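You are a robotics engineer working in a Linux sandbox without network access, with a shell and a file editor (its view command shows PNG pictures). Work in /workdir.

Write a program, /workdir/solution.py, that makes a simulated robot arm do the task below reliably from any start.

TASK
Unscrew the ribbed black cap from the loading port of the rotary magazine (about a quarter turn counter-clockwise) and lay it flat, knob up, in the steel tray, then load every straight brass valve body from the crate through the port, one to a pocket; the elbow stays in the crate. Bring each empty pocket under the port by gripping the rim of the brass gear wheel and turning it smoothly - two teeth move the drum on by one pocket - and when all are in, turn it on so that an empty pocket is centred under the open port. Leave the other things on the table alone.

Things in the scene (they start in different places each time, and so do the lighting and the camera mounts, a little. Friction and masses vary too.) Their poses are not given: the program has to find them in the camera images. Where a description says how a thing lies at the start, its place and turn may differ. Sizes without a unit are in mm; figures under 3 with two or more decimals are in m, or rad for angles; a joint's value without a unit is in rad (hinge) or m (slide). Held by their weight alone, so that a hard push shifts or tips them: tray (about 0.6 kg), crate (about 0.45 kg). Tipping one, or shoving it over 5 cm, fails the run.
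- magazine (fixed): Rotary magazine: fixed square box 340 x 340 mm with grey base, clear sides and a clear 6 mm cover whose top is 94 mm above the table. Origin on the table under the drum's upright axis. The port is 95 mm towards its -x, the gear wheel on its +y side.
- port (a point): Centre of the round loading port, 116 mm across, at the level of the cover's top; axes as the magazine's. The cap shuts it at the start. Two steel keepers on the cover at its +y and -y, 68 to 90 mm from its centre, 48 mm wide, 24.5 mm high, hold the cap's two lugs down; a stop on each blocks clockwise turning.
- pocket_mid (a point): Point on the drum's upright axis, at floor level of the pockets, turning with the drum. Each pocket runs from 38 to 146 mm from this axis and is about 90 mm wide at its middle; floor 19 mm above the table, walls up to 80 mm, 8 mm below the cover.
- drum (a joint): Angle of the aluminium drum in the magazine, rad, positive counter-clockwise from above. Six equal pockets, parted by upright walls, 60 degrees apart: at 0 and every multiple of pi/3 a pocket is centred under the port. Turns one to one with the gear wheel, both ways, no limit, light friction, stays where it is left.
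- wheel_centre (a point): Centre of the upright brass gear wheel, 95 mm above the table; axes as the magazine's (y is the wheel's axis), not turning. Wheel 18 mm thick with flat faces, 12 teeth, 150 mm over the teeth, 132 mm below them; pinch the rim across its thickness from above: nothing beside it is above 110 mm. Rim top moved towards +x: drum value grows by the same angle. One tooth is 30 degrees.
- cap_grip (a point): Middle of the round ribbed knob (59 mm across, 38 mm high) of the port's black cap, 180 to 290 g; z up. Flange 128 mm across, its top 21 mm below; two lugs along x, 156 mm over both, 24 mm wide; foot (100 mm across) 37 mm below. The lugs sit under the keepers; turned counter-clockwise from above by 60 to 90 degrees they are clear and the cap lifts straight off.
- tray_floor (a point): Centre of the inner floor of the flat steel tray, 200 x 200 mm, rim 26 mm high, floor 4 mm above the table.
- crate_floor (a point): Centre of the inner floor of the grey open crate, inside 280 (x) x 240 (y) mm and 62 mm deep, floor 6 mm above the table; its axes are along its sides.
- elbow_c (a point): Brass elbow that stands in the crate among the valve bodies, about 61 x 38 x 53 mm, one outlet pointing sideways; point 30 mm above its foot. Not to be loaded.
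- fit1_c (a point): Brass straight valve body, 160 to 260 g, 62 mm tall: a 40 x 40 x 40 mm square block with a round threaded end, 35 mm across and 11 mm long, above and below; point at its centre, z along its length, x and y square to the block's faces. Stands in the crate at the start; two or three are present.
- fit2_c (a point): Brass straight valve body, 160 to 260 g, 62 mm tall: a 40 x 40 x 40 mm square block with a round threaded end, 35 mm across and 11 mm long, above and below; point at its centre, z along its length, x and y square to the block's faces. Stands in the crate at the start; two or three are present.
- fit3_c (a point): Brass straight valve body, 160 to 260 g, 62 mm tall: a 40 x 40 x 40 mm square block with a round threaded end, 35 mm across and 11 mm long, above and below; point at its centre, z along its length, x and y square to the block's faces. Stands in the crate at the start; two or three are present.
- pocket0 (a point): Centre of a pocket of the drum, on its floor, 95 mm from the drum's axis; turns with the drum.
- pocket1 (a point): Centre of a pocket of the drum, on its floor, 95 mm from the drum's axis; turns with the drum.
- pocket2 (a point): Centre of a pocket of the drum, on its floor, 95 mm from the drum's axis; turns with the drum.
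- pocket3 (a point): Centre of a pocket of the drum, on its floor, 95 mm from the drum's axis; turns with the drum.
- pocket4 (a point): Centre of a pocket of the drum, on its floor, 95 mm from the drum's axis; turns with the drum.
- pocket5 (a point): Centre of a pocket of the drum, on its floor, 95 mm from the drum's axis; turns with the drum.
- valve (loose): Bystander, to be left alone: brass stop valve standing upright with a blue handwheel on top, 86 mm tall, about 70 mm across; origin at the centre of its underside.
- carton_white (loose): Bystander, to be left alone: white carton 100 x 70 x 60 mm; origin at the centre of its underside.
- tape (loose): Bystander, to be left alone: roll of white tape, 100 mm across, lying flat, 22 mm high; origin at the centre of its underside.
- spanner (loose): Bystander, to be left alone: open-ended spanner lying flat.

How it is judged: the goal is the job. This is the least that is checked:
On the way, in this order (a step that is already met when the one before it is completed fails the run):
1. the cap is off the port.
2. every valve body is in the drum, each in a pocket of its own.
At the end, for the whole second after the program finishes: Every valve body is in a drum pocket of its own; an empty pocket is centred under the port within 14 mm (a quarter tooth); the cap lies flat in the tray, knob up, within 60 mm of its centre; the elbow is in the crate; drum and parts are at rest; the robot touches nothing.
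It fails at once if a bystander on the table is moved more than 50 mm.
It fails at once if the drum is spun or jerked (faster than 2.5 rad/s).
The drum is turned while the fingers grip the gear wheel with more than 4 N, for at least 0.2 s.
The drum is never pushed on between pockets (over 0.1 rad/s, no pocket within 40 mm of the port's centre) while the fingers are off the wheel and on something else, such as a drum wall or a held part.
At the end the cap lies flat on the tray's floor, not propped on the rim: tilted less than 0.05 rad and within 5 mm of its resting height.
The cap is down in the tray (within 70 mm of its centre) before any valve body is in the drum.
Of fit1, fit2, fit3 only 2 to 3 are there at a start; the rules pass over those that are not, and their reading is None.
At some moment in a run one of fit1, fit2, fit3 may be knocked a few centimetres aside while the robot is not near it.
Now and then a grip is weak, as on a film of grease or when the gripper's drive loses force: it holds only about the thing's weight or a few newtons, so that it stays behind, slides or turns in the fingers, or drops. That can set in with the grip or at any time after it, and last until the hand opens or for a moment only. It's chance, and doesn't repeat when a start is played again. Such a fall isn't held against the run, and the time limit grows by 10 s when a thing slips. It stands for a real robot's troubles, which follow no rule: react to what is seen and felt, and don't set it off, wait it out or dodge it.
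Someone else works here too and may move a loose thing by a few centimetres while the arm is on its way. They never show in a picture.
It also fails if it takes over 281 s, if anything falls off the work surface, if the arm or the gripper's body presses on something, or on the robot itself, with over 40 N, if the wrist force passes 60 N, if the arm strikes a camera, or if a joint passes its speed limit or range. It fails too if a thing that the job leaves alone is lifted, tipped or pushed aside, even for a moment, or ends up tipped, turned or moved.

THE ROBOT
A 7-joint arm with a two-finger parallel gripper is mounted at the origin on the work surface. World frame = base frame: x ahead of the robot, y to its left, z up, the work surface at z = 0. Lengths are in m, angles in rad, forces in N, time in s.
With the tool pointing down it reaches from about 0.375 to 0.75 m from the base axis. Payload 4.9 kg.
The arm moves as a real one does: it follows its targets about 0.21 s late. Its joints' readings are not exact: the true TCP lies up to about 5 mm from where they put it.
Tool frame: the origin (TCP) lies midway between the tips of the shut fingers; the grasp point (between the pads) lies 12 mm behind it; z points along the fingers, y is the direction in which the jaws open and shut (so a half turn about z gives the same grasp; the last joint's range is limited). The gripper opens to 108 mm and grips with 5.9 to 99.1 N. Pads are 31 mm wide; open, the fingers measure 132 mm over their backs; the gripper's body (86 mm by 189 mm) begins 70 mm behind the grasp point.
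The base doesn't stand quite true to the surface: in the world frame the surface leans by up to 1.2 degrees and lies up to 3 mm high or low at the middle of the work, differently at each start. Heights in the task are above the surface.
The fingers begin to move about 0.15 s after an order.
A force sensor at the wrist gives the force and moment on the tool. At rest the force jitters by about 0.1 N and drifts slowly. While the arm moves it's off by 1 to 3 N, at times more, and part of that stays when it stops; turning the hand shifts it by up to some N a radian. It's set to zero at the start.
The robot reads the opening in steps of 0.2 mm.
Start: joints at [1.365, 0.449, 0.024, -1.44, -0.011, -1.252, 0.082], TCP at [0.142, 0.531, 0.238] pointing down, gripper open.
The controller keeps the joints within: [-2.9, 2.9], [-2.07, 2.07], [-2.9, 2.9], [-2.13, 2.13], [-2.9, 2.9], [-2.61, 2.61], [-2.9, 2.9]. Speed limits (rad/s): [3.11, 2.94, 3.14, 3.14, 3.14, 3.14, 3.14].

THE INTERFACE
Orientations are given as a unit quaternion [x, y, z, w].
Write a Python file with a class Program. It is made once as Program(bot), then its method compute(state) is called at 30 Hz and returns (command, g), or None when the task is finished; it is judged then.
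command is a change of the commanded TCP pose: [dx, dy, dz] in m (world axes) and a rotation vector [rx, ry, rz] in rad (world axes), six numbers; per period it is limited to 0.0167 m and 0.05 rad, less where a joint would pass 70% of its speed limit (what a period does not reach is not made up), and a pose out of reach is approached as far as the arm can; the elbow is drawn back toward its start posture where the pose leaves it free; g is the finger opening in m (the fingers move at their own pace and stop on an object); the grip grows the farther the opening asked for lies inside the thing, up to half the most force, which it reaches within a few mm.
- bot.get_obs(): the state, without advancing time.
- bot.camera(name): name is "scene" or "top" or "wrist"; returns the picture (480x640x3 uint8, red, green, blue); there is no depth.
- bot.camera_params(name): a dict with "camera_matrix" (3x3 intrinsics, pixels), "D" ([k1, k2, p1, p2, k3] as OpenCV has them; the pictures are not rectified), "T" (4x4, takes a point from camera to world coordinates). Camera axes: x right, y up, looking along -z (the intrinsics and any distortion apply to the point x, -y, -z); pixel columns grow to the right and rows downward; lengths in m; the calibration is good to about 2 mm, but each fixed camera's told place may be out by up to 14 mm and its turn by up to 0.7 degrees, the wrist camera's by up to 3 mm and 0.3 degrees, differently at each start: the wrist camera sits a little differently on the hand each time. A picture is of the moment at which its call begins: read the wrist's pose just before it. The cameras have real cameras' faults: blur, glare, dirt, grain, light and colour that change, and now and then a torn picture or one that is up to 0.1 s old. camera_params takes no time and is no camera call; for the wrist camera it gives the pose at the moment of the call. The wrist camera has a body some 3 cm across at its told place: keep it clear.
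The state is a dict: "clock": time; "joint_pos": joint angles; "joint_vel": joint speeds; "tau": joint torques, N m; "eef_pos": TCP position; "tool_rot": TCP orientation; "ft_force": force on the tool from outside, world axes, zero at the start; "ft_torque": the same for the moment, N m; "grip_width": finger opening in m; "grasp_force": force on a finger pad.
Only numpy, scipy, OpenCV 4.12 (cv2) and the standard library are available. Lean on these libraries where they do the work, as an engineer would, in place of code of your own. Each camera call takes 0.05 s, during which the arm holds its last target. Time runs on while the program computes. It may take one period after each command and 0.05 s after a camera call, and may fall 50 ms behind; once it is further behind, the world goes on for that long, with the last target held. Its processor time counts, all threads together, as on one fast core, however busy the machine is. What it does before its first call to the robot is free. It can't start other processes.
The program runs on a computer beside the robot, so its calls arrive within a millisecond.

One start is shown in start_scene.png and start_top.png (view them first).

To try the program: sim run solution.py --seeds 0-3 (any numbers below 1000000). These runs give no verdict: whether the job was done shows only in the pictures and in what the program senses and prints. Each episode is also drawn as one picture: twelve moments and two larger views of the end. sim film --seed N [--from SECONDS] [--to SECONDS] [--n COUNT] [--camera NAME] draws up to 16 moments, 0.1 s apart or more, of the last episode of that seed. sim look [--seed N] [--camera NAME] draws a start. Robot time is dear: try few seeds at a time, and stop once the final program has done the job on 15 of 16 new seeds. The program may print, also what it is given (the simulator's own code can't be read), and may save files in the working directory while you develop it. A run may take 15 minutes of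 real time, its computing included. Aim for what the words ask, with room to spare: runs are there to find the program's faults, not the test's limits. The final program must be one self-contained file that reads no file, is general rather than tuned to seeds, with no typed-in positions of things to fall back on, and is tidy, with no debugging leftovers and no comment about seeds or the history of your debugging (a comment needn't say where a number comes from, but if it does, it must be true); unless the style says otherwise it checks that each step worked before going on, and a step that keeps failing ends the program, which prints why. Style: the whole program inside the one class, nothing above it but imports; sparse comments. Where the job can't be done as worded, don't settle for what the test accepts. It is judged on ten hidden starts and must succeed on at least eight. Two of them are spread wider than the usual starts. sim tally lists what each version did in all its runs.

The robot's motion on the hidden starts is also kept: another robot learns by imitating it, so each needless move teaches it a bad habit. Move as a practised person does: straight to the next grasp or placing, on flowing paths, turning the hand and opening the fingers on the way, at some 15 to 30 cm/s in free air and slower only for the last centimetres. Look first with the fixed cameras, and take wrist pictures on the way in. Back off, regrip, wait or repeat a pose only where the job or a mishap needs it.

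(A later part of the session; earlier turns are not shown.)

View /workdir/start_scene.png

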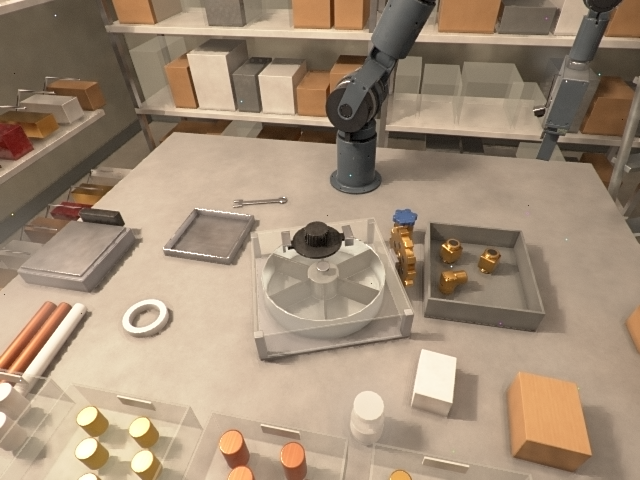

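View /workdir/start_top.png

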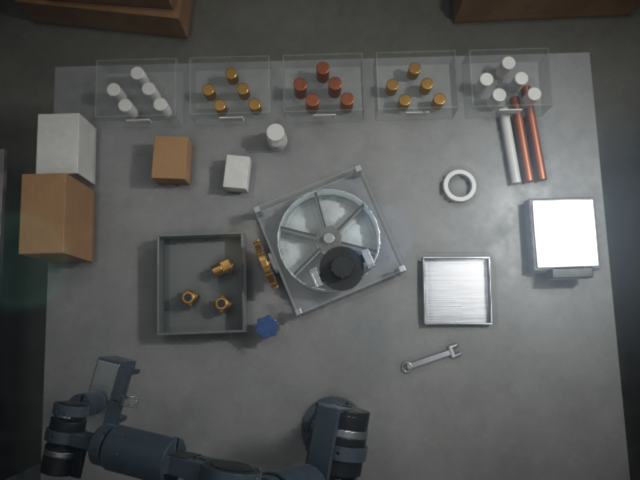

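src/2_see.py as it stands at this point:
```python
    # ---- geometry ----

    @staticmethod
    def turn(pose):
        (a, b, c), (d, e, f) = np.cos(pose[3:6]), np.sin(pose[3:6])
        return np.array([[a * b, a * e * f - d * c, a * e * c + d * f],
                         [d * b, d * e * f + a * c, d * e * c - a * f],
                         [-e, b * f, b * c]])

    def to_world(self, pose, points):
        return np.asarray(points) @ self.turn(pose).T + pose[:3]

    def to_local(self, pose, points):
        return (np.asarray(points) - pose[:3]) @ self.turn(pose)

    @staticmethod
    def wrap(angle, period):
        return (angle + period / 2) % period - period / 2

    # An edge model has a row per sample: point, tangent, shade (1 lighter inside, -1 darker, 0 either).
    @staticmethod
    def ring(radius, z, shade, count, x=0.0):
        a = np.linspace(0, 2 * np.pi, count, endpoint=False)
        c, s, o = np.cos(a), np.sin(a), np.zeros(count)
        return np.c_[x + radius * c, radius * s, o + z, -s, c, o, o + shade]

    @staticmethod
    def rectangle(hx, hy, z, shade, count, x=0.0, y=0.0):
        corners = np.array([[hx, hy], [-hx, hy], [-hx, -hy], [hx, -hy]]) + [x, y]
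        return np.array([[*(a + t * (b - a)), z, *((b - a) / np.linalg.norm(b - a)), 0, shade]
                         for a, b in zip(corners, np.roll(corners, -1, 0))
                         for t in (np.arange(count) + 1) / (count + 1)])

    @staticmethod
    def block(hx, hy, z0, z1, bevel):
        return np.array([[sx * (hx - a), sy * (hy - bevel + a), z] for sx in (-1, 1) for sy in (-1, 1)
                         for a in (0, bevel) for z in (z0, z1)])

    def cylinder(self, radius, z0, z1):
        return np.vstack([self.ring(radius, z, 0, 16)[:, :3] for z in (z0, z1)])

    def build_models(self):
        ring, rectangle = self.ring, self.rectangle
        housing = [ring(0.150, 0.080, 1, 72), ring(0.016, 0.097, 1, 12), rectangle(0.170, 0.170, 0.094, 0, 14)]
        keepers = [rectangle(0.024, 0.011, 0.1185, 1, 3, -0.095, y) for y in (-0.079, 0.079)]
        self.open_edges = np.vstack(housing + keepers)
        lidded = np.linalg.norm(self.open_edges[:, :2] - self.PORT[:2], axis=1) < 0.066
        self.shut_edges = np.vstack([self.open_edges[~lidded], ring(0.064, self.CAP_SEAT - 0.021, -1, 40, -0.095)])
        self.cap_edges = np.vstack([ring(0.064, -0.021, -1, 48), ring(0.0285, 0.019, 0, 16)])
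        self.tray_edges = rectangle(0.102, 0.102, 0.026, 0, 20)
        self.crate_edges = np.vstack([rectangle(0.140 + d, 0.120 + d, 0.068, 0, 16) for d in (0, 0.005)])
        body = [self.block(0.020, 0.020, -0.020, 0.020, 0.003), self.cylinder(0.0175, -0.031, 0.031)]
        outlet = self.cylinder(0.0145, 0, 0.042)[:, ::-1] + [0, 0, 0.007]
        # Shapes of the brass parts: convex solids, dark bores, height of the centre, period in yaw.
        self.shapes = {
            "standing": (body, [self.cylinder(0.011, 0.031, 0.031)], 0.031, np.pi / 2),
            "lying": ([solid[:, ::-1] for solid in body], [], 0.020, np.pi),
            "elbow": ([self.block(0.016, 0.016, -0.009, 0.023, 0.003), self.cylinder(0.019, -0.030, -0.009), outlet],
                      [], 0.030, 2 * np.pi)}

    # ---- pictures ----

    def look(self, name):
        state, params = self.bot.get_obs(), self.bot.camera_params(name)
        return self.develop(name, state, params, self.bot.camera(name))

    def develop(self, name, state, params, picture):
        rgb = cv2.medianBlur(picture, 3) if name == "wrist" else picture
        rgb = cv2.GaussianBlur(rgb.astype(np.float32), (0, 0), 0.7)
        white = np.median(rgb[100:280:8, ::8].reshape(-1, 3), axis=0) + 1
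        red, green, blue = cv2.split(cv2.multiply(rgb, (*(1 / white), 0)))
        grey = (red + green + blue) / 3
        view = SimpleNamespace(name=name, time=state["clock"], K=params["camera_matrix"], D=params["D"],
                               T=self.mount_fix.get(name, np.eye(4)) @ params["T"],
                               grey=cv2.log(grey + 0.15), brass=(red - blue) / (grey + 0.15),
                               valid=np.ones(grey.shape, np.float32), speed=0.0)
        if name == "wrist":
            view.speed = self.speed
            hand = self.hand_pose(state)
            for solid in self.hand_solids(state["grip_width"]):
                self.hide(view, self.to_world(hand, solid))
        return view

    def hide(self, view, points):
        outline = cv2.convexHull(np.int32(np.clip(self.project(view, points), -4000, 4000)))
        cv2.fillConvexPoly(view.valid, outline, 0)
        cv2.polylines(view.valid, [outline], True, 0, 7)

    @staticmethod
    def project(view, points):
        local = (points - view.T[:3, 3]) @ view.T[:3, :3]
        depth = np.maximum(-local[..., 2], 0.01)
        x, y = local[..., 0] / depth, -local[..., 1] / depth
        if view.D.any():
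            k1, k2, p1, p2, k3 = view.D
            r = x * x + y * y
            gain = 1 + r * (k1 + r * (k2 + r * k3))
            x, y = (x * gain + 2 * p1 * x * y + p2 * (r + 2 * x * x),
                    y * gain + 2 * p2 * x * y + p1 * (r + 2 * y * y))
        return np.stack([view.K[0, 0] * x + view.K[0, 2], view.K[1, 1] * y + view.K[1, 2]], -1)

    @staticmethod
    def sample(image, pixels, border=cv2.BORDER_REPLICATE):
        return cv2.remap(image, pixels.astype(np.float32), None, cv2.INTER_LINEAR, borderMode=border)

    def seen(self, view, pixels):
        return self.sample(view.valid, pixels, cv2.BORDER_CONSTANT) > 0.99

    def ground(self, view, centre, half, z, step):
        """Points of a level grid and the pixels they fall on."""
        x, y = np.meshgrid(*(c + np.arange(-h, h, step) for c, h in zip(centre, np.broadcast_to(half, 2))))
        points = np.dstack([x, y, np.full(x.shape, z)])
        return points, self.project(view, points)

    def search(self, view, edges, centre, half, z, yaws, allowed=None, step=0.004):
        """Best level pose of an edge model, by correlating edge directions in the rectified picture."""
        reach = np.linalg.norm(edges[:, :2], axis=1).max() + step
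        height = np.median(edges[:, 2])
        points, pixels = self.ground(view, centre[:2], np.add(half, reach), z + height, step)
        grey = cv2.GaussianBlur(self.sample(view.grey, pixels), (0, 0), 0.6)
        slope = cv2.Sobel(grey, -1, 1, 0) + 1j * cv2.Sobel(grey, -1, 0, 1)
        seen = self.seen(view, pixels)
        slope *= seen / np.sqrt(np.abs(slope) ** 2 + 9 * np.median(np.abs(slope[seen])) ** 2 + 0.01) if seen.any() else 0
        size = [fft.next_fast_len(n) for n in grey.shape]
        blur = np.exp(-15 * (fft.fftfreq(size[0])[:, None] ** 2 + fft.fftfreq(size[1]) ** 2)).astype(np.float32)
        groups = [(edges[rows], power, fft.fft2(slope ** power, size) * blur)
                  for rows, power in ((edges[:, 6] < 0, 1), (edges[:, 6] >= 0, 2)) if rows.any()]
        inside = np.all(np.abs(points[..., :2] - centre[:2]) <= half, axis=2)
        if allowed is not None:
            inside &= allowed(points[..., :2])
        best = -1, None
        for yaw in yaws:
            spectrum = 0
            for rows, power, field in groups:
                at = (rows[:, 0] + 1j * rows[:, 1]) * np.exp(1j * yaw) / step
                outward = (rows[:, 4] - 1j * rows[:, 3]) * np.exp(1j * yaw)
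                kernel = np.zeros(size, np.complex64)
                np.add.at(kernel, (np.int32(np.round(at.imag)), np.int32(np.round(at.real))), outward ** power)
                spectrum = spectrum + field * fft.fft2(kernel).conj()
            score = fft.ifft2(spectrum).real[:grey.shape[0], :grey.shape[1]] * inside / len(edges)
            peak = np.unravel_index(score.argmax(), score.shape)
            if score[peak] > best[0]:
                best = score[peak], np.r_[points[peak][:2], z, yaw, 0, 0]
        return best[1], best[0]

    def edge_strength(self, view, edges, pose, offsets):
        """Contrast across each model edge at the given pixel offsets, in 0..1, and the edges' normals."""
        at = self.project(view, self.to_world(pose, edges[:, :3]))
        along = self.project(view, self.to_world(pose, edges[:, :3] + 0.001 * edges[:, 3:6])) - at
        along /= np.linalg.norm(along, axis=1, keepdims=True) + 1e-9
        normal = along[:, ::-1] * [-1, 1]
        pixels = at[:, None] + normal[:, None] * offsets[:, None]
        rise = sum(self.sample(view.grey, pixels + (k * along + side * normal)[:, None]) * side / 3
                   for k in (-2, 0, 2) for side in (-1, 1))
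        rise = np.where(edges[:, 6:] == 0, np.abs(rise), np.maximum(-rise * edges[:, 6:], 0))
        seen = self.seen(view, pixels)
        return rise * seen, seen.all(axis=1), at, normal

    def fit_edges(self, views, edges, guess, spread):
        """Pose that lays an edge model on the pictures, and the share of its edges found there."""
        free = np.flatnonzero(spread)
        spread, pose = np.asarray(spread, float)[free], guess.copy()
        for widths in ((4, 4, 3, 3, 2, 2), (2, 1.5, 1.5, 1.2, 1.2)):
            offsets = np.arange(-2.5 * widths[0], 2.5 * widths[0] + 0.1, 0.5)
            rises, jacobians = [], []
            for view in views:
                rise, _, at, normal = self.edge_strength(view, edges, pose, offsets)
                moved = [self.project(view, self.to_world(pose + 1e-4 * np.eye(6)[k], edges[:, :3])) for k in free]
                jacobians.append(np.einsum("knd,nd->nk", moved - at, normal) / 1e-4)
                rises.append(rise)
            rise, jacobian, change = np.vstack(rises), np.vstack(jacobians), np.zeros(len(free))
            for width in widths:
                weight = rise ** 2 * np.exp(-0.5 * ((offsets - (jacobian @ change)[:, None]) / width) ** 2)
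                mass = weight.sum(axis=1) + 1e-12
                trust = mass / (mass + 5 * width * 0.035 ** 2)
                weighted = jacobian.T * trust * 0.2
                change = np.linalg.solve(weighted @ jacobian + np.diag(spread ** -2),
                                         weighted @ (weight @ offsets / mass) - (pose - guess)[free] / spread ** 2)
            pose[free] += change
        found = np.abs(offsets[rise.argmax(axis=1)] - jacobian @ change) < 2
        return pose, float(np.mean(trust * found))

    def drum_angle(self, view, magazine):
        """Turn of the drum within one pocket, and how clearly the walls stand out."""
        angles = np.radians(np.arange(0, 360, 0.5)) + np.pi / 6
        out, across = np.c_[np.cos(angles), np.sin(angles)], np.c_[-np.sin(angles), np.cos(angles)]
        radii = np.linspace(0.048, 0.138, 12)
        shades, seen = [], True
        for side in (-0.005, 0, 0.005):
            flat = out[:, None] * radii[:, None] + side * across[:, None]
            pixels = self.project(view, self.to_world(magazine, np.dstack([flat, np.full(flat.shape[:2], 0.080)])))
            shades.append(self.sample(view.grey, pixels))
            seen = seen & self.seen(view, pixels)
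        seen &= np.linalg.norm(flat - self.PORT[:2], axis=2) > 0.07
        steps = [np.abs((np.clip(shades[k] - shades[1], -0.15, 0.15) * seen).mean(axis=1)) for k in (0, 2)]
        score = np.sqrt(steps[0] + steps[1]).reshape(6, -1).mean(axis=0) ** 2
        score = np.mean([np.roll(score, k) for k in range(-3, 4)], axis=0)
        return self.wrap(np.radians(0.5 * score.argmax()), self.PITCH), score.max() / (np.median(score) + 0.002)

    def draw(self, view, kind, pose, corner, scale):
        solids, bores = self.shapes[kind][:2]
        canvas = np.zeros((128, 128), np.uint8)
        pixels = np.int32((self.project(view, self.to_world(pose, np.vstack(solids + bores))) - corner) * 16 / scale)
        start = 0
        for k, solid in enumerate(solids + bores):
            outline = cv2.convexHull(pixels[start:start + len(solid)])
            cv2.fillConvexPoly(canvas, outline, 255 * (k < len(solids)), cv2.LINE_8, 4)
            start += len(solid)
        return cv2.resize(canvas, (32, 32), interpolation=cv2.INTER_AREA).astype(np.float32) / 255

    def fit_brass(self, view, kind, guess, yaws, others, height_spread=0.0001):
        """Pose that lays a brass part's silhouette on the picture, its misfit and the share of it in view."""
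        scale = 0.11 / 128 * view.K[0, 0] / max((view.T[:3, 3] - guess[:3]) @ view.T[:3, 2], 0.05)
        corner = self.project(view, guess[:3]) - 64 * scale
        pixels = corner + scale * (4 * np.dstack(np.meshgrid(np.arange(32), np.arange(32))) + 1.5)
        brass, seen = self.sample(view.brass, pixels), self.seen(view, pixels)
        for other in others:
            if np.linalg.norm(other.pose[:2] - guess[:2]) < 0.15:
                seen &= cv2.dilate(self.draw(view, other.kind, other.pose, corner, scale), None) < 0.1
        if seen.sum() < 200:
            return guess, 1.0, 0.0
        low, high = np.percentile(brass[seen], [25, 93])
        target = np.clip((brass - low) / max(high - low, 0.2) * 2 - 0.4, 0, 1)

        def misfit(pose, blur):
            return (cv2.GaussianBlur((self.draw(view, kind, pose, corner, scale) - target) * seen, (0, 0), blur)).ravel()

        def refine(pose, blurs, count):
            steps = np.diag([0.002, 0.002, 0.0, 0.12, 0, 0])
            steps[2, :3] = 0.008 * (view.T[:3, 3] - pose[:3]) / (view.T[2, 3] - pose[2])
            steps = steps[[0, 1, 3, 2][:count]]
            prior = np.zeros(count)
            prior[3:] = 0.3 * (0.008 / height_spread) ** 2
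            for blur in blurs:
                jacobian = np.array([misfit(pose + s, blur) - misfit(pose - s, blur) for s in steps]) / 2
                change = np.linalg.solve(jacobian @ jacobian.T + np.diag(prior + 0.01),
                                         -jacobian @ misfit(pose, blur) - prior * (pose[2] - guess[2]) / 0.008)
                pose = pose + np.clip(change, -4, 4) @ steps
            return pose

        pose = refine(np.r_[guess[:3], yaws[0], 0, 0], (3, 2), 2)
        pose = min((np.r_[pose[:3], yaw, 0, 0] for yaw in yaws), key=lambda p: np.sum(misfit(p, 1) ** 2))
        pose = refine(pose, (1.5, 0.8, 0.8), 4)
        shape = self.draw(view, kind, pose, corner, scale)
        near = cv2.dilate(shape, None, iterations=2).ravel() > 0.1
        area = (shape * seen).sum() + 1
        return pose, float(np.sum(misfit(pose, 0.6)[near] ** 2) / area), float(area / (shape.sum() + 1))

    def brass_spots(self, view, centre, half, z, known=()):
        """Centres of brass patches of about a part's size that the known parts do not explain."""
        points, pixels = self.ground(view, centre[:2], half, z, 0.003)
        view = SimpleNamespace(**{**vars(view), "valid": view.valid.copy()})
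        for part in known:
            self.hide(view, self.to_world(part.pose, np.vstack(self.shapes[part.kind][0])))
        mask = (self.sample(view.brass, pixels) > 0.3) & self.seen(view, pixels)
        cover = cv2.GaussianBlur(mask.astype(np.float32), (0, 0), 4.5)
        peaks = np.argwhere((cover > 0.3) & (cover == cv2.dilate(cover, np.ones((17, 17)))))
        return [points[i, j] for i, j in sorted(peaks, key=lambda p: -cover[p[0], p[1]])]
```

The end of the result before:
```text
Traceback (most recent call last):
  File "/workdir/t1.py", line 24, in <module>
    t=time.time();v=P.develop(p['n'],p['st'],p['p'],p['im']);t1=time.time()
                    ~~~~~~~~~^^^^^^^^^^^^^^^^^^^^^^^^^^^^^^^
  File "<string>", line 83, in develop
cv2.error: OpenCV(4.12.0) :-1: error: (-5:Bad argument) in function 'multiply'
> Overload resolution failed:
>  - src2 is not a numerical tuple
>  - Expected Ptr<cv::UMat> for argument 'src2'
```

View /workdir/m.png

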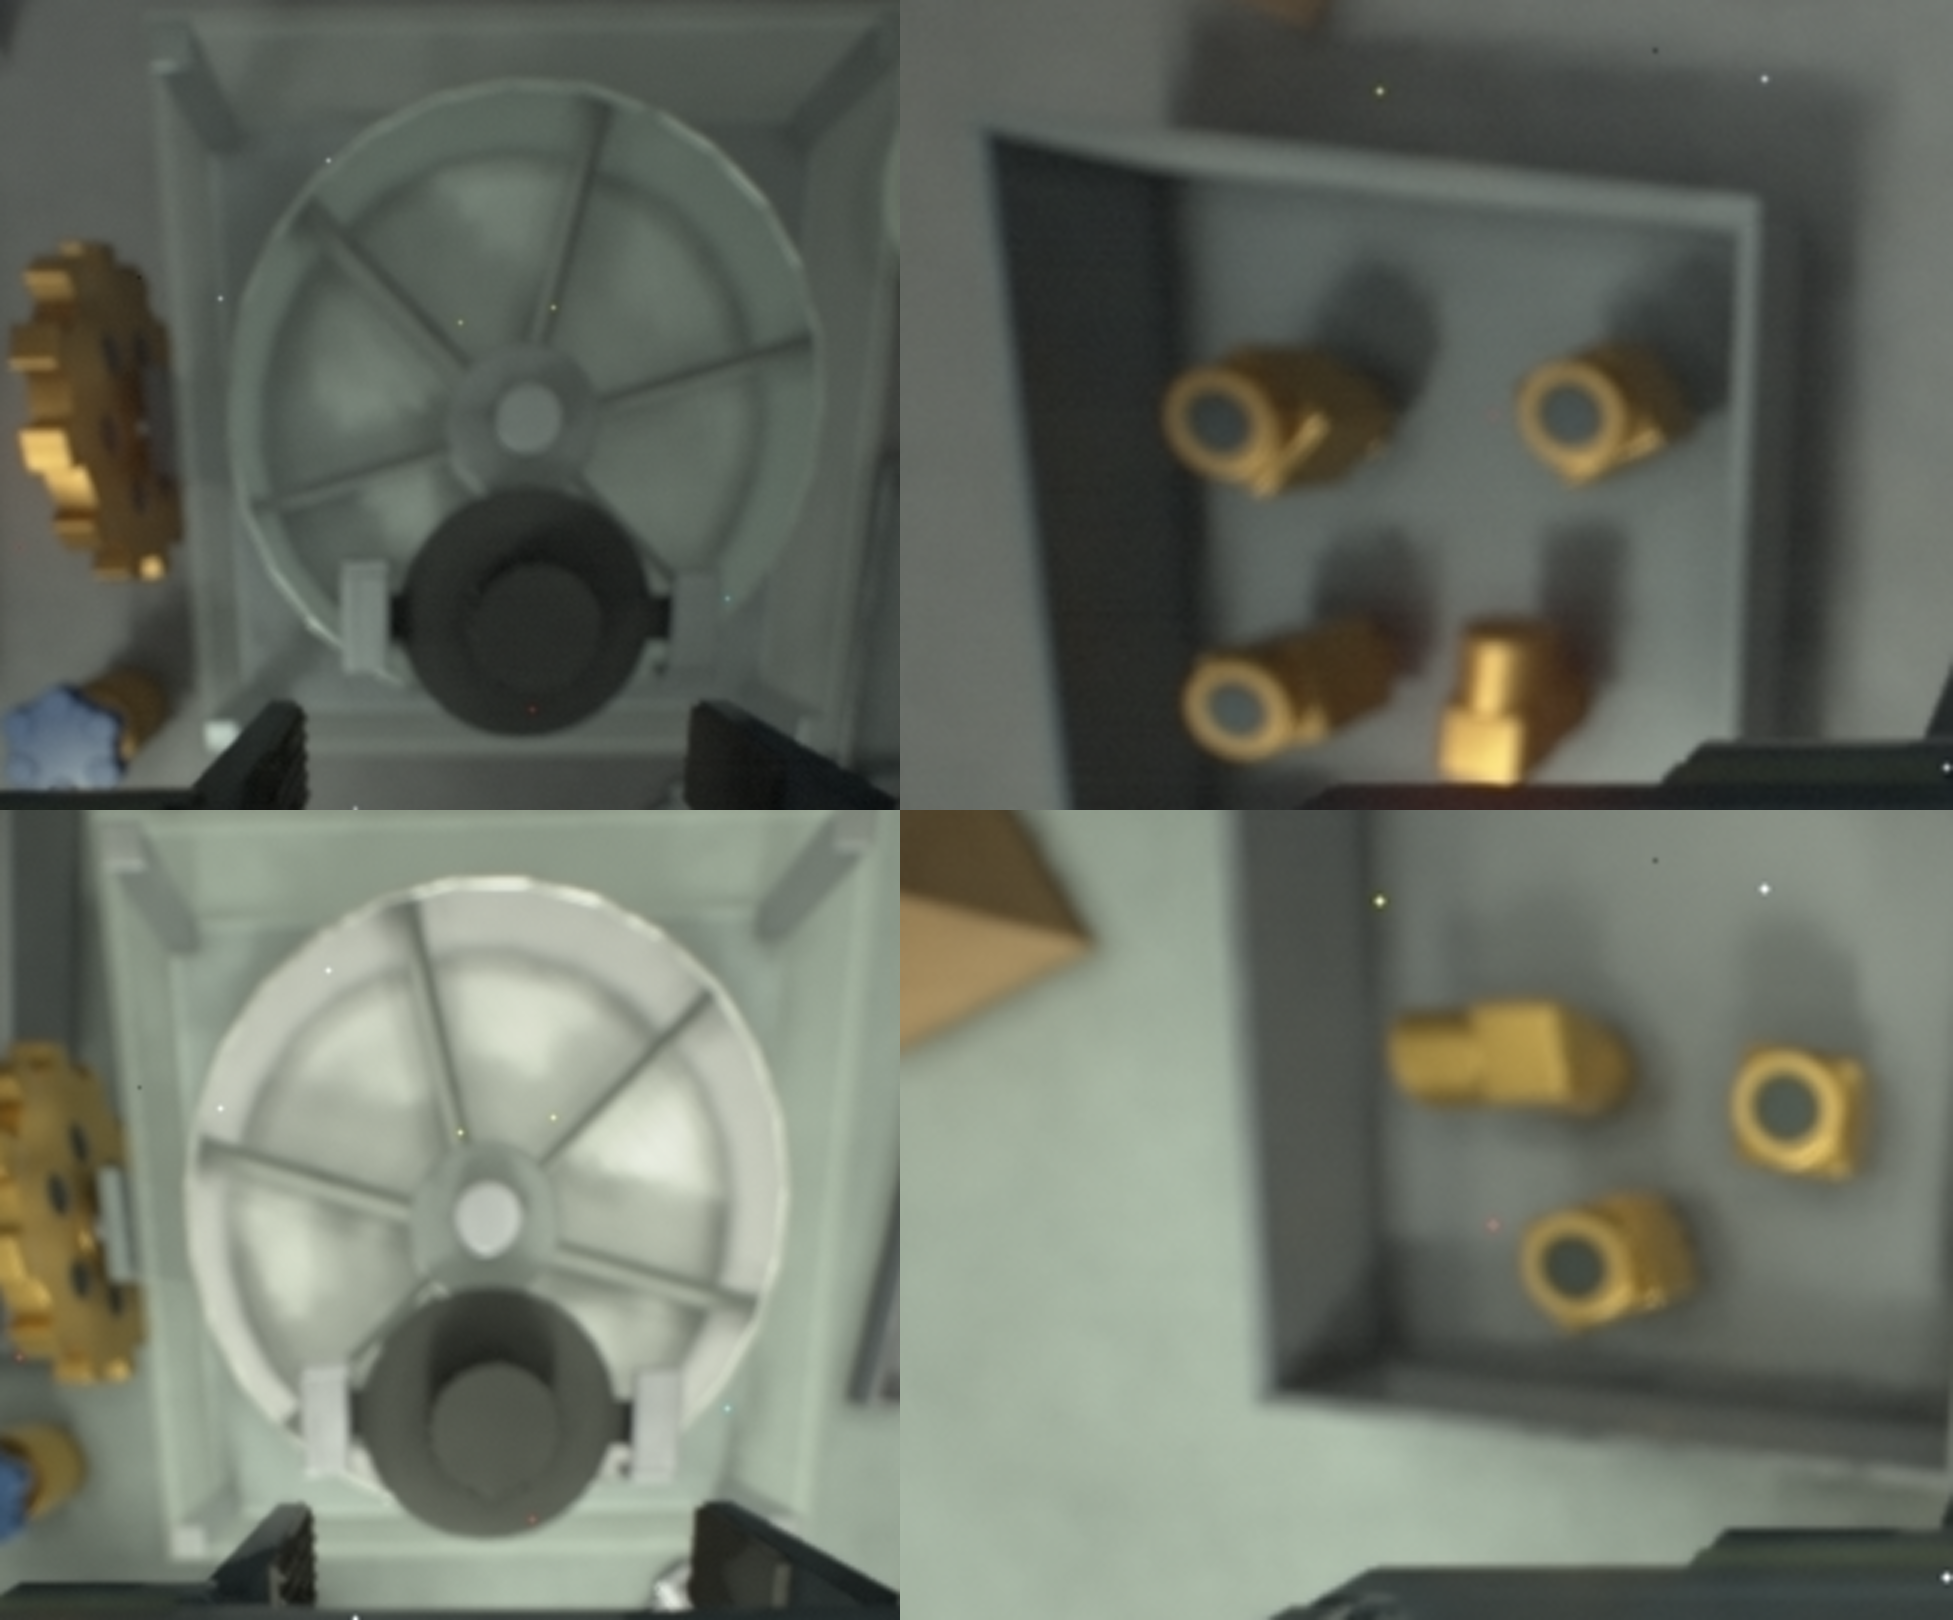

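```bash
cd /workdir; sed -i 's|red, green, blue = cv2.split(cv2.multiply(rgb, (\*(1 / white), 0)))|red, green, blue = (plane / level for plane, level in zip(cv2.split(rgb), white))|' src/2_see.py; OMP_NUM_THREADS=1 python3 t1.py
```

View /workdir/m.png

```text
wrist cap [0.315 0.185 0.251] 0.07 0.10 [ 565.967 -110.223    0.877] [ 5.713  0.083 -0.136] drum 16.5 5.8 [0.023 0.007 0.006 0.005]
wrist cap [0.353 0.107 0.253] 0.15 0.25 [ 563.761 -110.237    4.069] [ 6.119 -0.097  0.058] drum 15.5 3.9 [0.011 0.006 0.006 0.005]
wrist cap [0.388 0.035 0.256] 0.20 0.41 [ 563.697 -110.676    5.315] [ 6.136 -0.081 -0.104] drum 15.5 4.6 [0.009 0.006 0.006 0.005]
wrist cap [ 0.417 -0.026  0.258] 0.22 0.50 [ 564.557 -112.49     4.06 ] [ 6.009 -0.284 -0.128] drum 15.5 4.8 [0.009 0.006 0.006 0.005]
wrist cap [ 0.439 -0.071  0.26 ] 0.22 0.54 [ 563.826 -113.077    4.452] [ 6.156 -0.039 -0.308] drum 15.5 5.0 [0.008 0.006 0.006 0.005]
wrist cap [ 0.451 -0.093  0.26 ] 0.21 0.54 [ 563.902 -112.981    3.604] [ 6.142 -0.128 -0.183] drum 16.0 5.6 [0.008 0.006 0.006 0.005]
wrist cap_end [ 0.453 -0.096  0.26 ] 0.22 0.55 [ 563.685 -112.777    3.721] [ 6.245 -0.18  -0.176] drum 16.0 5.7 [0.009 0.006 0.006 0.005]
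top cap_end [ 0.453 -0.096  0.26 ] 0.30 0.58 [545.81  -85.329  -3.976] [ 6.653 -0.178  0.013] drum 16.5 1.9 [0.008 0.006 0.006 0.005]
scene cap_end [ 0.453 -0.096  0.26 ] 0.31 0.61 [ 566.916 -111.161   -9.821] [6.674 0.316 0.042] drum 16.0 4.2 [0.009 0.006 0.006 0.005]
wrist cap2 [ 0.453 -0.097  0.254] 0.21 0.53 [ 563.528 -112.712    3.454] [ 6.28  -0.15  -0.154] drum 16.0 6.1 [0.009 0.006 0.006 0.005]
wrist cap2 [ 0.453 -0.097  0.206] 0.16 0.38 [ 562.541 -112.48     3.864] [ 5.964  0.031 -0.083] drum 16.5 5.8 [0.01  0.009 0.007 0.006]
wrist cap2 [ 0.453 -0.097  0.182] 0.14 0.28 [ 562.459 -112.529    4.979] [ 6.002 -0.09  -0.035] drum 16.0 5.6 [0.008 0.006 0.006 0.006]
wrist cap2_end [ 0.453 -0.097  0.18 ] 0.14 0.27 [ 562.467 -112.52     5.051] [ 5.999 -0.143 -0.035] drum 16.0 5.7 [0.009 0.006 0.006 0.006]
wrist wheel [ 0.473 -0.416  0.18 ] 0.10 0.21 [ 559.065 -116.018    2.514] [6.314 0.161 0.076] drum 17.5 1.8 [0.009 0.008 0.01  0.008]
wrist wheel [ 0.476 -0.389  0.184] 0.15 0.24 [ 560.943 -115.59     1.307] [ 6.216  0.244 -0.017] drum 18.0 1.9 [0.01  0.008 0.01  0.008]
wrist wheel [ 0.482 -0.334  0.193] 0.26 0.44 [ 561.9   -115.22     0.877] [ 6.48  -0.132 -0.287] drum 17.5 4.5 [0.01  0.008 0.01  0.009]
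wrist wheel [ 0.49  -0.259  0.205] 0.27 0.44 [ 562.509 -113.912    1.942] [ 6.329 -0.228  0.119] drum 16.0 4.0 [0.01  0.008 0.01  0.006]
wrist wheel [ 0.499 -0.173  0.218] 0.22 0.39 [ 562.005 -113.628    4.727] [ 6.378 -0.057 -0.014] drum 16.0 5.1 [0.008 0.006 0.006 0.005]
wrist wheel [ 0.508 -0.085  0.231] 0.15 0.36 [ 563.531 -112.342    3.227] [ 6.115  0.123 -0.119] drum 16.0 3.6 [0.009 0.006 0.006 0.005]
wrist wheel [ 0.515 -0.004  0.243] 0.13 0.27 [ 563.446 -111.288    4.402] [ 6.425  0.04  -0.01 ] drum 14.0 2.6 [0.008 0.007 0.006 0.005]
wrist wheel [0.522 0.06  0.254] 0.15 0.26 [ 562.426 -108.391    7.18 ] [6.805 0.048 0.017] drum 14.0 3.4 [0.008 0.006 0.008 0.007]
wrist wheel [0.525 0.1   0.259] 0.14 0.28 [ 564.078 -109.653    4.254] [ 6.76  0.06 -0.04] drum 13.5 3.6 [0.01  0.008 0.007 0.005]
wrist wheel [0.526 0.109 0.26 ] 0.14 0.27 [ 564.231 -109.516    4.237] [ 6.858  0.057 -0.012] drum 14.0 3.9 [0.008 0.006 0.006 0.005]
wrist wheel_end [0.526 0.109 0.26 ] 0.14 0.27 [ 564.199 -109.384    4.394] [ 6.813  0.055 -0.021] drum 14.0 3.9 [0.008 0.006 0.007 0.005]
wrist wheel2 [0.527 0.109 0.255] 0.14 0.27 [ 564.332 -109.562    3.945] [ 6.85   0.078 -0.04 ] drum 13.5 3.8 [0.009 0.006 0.007 0.005]
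wrist wheel2 [0.527 0.109 0.22 ] 0.12 0.22 [ 563.125 -108.353    5.309] [6.768 0.034 0.075] drum 14.0 3.4 [0.009 0.006 0.006 0.006]
wrist wheel2 [0.527 0.109 0.201] 0.11 0.19 [ 562.748 -107.815    6.207] [6.639 0.019 0.14 ] drum 14.5 3.5 [0.01  0.006 0.006 0.006]
wrist wheel2_end [0.527 0.109 0.201] 0.10 0.19 [ 562.756 -107.937    6.08 ] [6.668 0.007 0.122] drum 14.5 3.4 [0.008 0.006 0.006 0.006]
wrist tilt- [0.525 0.109 0.197] 0.11 0.18 [ 562.983 -107.806    6.271] [ 6.639 -0.034  0.149] drum 14.0 3.6 [0.009 0.006 0.006 0.005]
wrist tilt- [0.512 0.105 0.199] 0.10 0.18 [ 562.879 -107.971    5.674] [ 6.917 -0.106  0.02 ] drum 14.0 4.3 [0.008 0.006 0.006 0.005]
wrist tilt- [0.497 0.106 0.199] 0.07 0.10 [ 560.165 -105.429    8.138] [ 6.234 -0.053 -0.188] drum 14.5 3.9 [0.009 0.006 0.006 0.006]
wrist tilt-_end [0.497 0.107 0.2  ] 0.06 0.05 [567.06  -77.248  -4.751] [ 6.907 -0.008  0.07 ] drum -24.5 1.0 [0.008 0.006 0.006 0.005]
wrist tilt+ [0.497 0.105 0.199] 0.07 0.11 [ 559.718 -106.06     8.134] [ 6.489 -0.067 -0.199] drum 14.5 4.1 [0.009 0.006 0.006 0.005]
wrist tilt+ [0.509 0.106 0.2  ] 0.10 0.18 [ 561.921 -108.488    5.43 ] [ 6.97   0.004 -0.05 ] drum 14.0 4.3 [0.008 0.006 0.007 0.005]
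wrist tilt+ [0.527 0.11  0.2  ] 0.11 0.18 [ 562.162 -108.309    5.692] [6.788 0.035 0.06 ] drum 14.0 3.4 [0.008 0.006 0.006 0.006]
wrist tilt+ [0.546 0.113 0.2  ] 0.08 0.12 [563.876 -94.516 -13.337] [6.433 0.056 0.063] drum 8.0 1.1 [0.008 0.006 0.006 0.005]
wrist tilt+ [0.556 0.113 0.197] 0.09 0.14 [ 565.236 -111.674    0.212] [ 7.106 -0.1   -0.458] drum 14.5 5.7 [0.008 0.006 0.006 0.005]
wrist tilt+_end [0.556 0.112 0.2  ] 0.10 0.15 [ 565.905 -111.791   -0.095] [ 6.998 -0.193 -0.492] drum 14.5 5.7 [0.008 0.006 0.006 0.005]
top tilt+_end [0.556 0.112 0.2  ] 0.42 0.80 [546.71  -85.961  -5.916] [6.542 0.061 0.075] drum 15.0 4.3 [0.007 0.006 0.006 0.005]
scene tilt+_end [0.556 0.113 0.2  ] 0.28 0.56 [ 567.874 -111.198   -8.683] [6.681 0.365 0.037] drum 15.5 3.7 [0.008 0.006 0.006 0.005]
wrist cap [0.306 0.179 0.251] 0.07 0.17 [545.891 -90.242   4.71 ] [ 6.246  0.122 -0.214] drum -18.0 5.9 [0.015 0.006 0.006 0.005]
wrist cap [0.341 0.099 0.253] 0.15 0.40 [546.02  -92.739   6.495] [ 6.397 -0.197 -0.23 ] drum -17.0 4.2 [0.009 0.006 0.006 0.006]
wrist cap [0.374 0.027 0.256] 0.21 0.53 [547.201 -94.633   5.207] [ 6.291 -0.405 -0.164] drum -16.5 2.9 [0.008 0.007 0.006 0.006]
wrist cap [ 0.401 -0.034  0.258] 0.21 0.50 [546.701 -96.191   5.017] [ 6.248 -0.298 -0.293] drum -16.5 3.0 [0.009 0.006 0.006 0.006]
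wrist cap [ 0.42  -0.077  0.259] 0.22 0.54 [545.871 -96.725   4.963] [ 6.606 -0.182 -0.347] drum -16.5 4.2 [0.009 0.006 0.006 0.006]
wrist cap [ 0.43  -0.097  0.26 ] 0.21 0.56 [545.251 -96.559   4.912] [ 6.985 -0.23  -0.242] drum -16.5 4.2 [0.008 0.006 0.006 0.006]
wrist cap_end [ 0.432 -0.099  0.26 ] 0.21 0.55 [545.475 -96.389   4.483] [ 6.84  -0.178 -0.311] drum -16.5 4.2 [0.008 0.008 0.009 0.005]
top cap_end [ 0.432 -0.099  0.26 ] 0.17 0.52 [524.981 -90.297  -3.479] [ 6.541 -0.171 -0.037] drum -17.5 2.3 [0.008 0.007 0.007 0.005]
scene cap_end [ 0.432 -0.099  0.26 ] 0.21 0.64 [533.969 -92.718  13.473] [ 7.051  0.662 -0.031] drum -17.0 2.9 [0.007 0.006 0.006 0.005]
wrist cap2 [ 0.432 -0.1    0.254] 0.20 0.54 [545.069 -96.375   4.691] [ 6.953 -0.187 -0.229] drum -16.5 4.2 [0.008 0.006 0.006 0.005]
wrist cap2 [ 0.432 -0.1    0.206] 0.17 0.36 [543.061 -96.544   5.258] [ 6.75  -0.021 -0.222] drum -17.5 3.6 [0.008 0.006 0.006 0.006]
wrist cap2 [ 0.432 -0.1    0.181] 0.15 0.15 [540.661 -97.534   8.046] [ 6.314 -0.146 -0.101] drum -18.5 2.6 [0.008 0.006 0.006 0.005]
wrist cap2_end [ 0.432 -0.1    0.18 ] 0.15 0.16 [540.545 -97.48    7.907] [ 6.316 -0.154 -0.099] drum -18.5 2.6 [0.008 0.006 0.006 0.006]
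wrist wheel [ 0.566 -0.428  0.179] 0.11 0.04 [ 545.877 -121.857   -0.707] [ 7.317 -0.024  0.019] drum -18.0 1.4 [0.008 0.006 0.006 0.005]
wrist wheel [ 0.563 -0.401  0.184] 0.13 0.25 [543.93  -94.913   0.787] [ 6.589  0.114 -0.089] drum -14.5 3.0 [0.008 0.006 0.006 0.005]
wrist wheel [ 0.557 -0.346  0.193] 0.23 0.35 [544.368 -95.514   0.039] [ 6.595 -0.141 -0.227] drum -13.5 1.9 [0.008 0.006 0.007 0.006]
wrist wheel [ 0.549 -0.271  0.204] 0.27 0.13 [545.36  -95.083   0.901] [ 6.596 -0.345 -0.011] drum -14.0 2.4 [0.009 0.006 0.006 0.007]
wrist wheel [ 0.539 -0.185  0.217] 0.23 0.34 [545.415 -95.856   4.684] [ 7.087 -0.216 -0.005] drum -14.0 2.6 [0.008 0.007 0.007 0.006]
wrist wheel [ 0.529 -0.097  0.23 ] 0.13 0.33 [545.755 -95.195   4.135] [ 7.127 -0.073  0.002] drum -16.5 4.1 [0.009 0.006 0.006 0.005]
wrist wheel [ 0.52  -0.015  0.243] 0.11 0.27 [546.12  -94.689   5.105] [ 6.846 -0.005 -0.064] drum -17.5 5.1 [0.008 0.006 0.006 0.005]
wrist wheel [0.512 0.051 0.252] 0.13 0.29 [546.243 -93.371   5.547] [ 6.941 -0.002 -0.077] drum -18.0 4.9 [0.008 0.006 0.008 0.008]
wrist wheel [0.506 0.094 0.258] 0.14 0.31 [546.561 -93.26    4.948] [ 7.006 -0.032 -0.109] drum -18.0 3.2 [0.008 0.007 0.01  0.008]
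wrist wheel [0.505 0.105 0.26 ] 0.13 0.31 [546.459 -93.125   5.334] [ 7.006 -0.021 -0.068] drum -17.0 3.7 [0.009 0.006 0.006 0.005]
wrist wheel_end [0.505 0.106 0.26 ] 0.13 0.31 [546.444 -93.046   5.464] [ 6.999 -0.028 -0.063] drum -17.0 3.8 [0.008 0.006 0.006 0.005]
wrist wheel2 [0.506 0.106 0.256] 0.14 0.30 [546.26  -93.061   5.536] [ 7.097  0.035 -0.058] drum -17.0 3.9 [0.009 0.006 0.006 0.005]
wrist wheel2 [0.506 0.106 0.22 ] 0.12 0.29 [546.005 -93.173   5.415] [ 7.198  0.114 -0.064] drum -17.0 4.3 [0.008 0.006 0.006 0.005]
wrist wheel2 [0.506 0.106 0.201] 0.11 0.27 [545.82  -92.755   5.926] [7.142 0.037 0.038] drum -17.0 5.3 [0.009 0.006 0.006 0.005]
wrist wheel2_end [0.505 0.106 0.201] 0.10 0.27 [545.804 -92.663   6.116] [7.102 0.055 0.019] drum -17.0 5.1 [0.008 0.006 0.007 0.005]
wrist tilt- [0.504 0.106 0.197] 0.11 0.26 [546.042 -92.561   6.306] [ 7.124 -0.031  0.067] drum -17.0 5.4 [0.007 0.006 0.006 0.006]
wrist tilt- [0.491 0.102 0.199] 0.10 0.24 [546.597 -91.969   7.546] [ 7.393 -0.082 -0.007] drum -17.5 5.5 [0.01  0.008 0.008 0.005]
wrist tilt- [0.476 0.104 0.198] 0.09 0.15 [544.329 -89.508  11.518] [ 7.627 -0.165 -0.242] drum -18.0 5.8 [0.008 0.006 0.006 0.005]
wrist tilt-_end [0.477 0.104 0.199] 0.09 0.14 [545.771 -89.953  10.516] [ 8.135 -0.022 -0.225] drum -19.0 5.6 [0.008 0.006 0.006 0.005]
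wrist tilt+ [0.477 0.103 0.198] 0.09 0.16 [544.336 -90.063  11.262] [ 7.566 -0.156 -0.253] drum -18.0 5.8 [0.008 0.006 0.006 0.005]
wrist tilt+ [0.488 0.104 0.199] 0.11 0.25 [545.596 -92.541   7.518] [ 7.351 -0.042 -0.066] drum -18.0 5.4 [0.008 0.006 0.006 0.006]
wrist tilt+ [0.507 0.107 0.199] 0.10 0.26 [545.08  -93.365   6.163] [ 7.163  0.109 -0.101] drum -17.0 5.1 [0.009 0.006 0.006 0.006]
wrist tilt+ [0.525 0.11  0.199] 0.07 0.24 [543.902 -92.518   5.218] [ 6.824  0.239 -0.251] drum -16.0 4.3 [0.009 0.008 0.007 0.005]
wrist tilt+ [0.535 0.11  0.196] 0.09 0.18 [544.382 -93.425  -1.684] [ 6.669 -0.258 -0.078] drum -17.0 3.7 [0.008 0.006 0.006 0.005]
wrist tilt+_end [0.536 0.11  0.199] 0.10 0.16 [544.57  -93.115  -0.908] [ 6.374 -0.317 -0.195] drum -17.0 3.8 [0.009 0.009 0.009 0.007]
top tilt+_end [0.536 0.11  0.199] 0.40 0.76 [526.331 -90.872  -5.254] [5.801 0.021 0.078] drum -15.5 3.7 [0.007 0.006 0.006 0.005]
scene tilt+_end [0.536 0.11  0.199] 0.20 0.60 [533.992 -92.565  13.976] [7.2   0.817 0.032] drum -17.0 3.3 [0.007 0.006 0.006 0.005]
```

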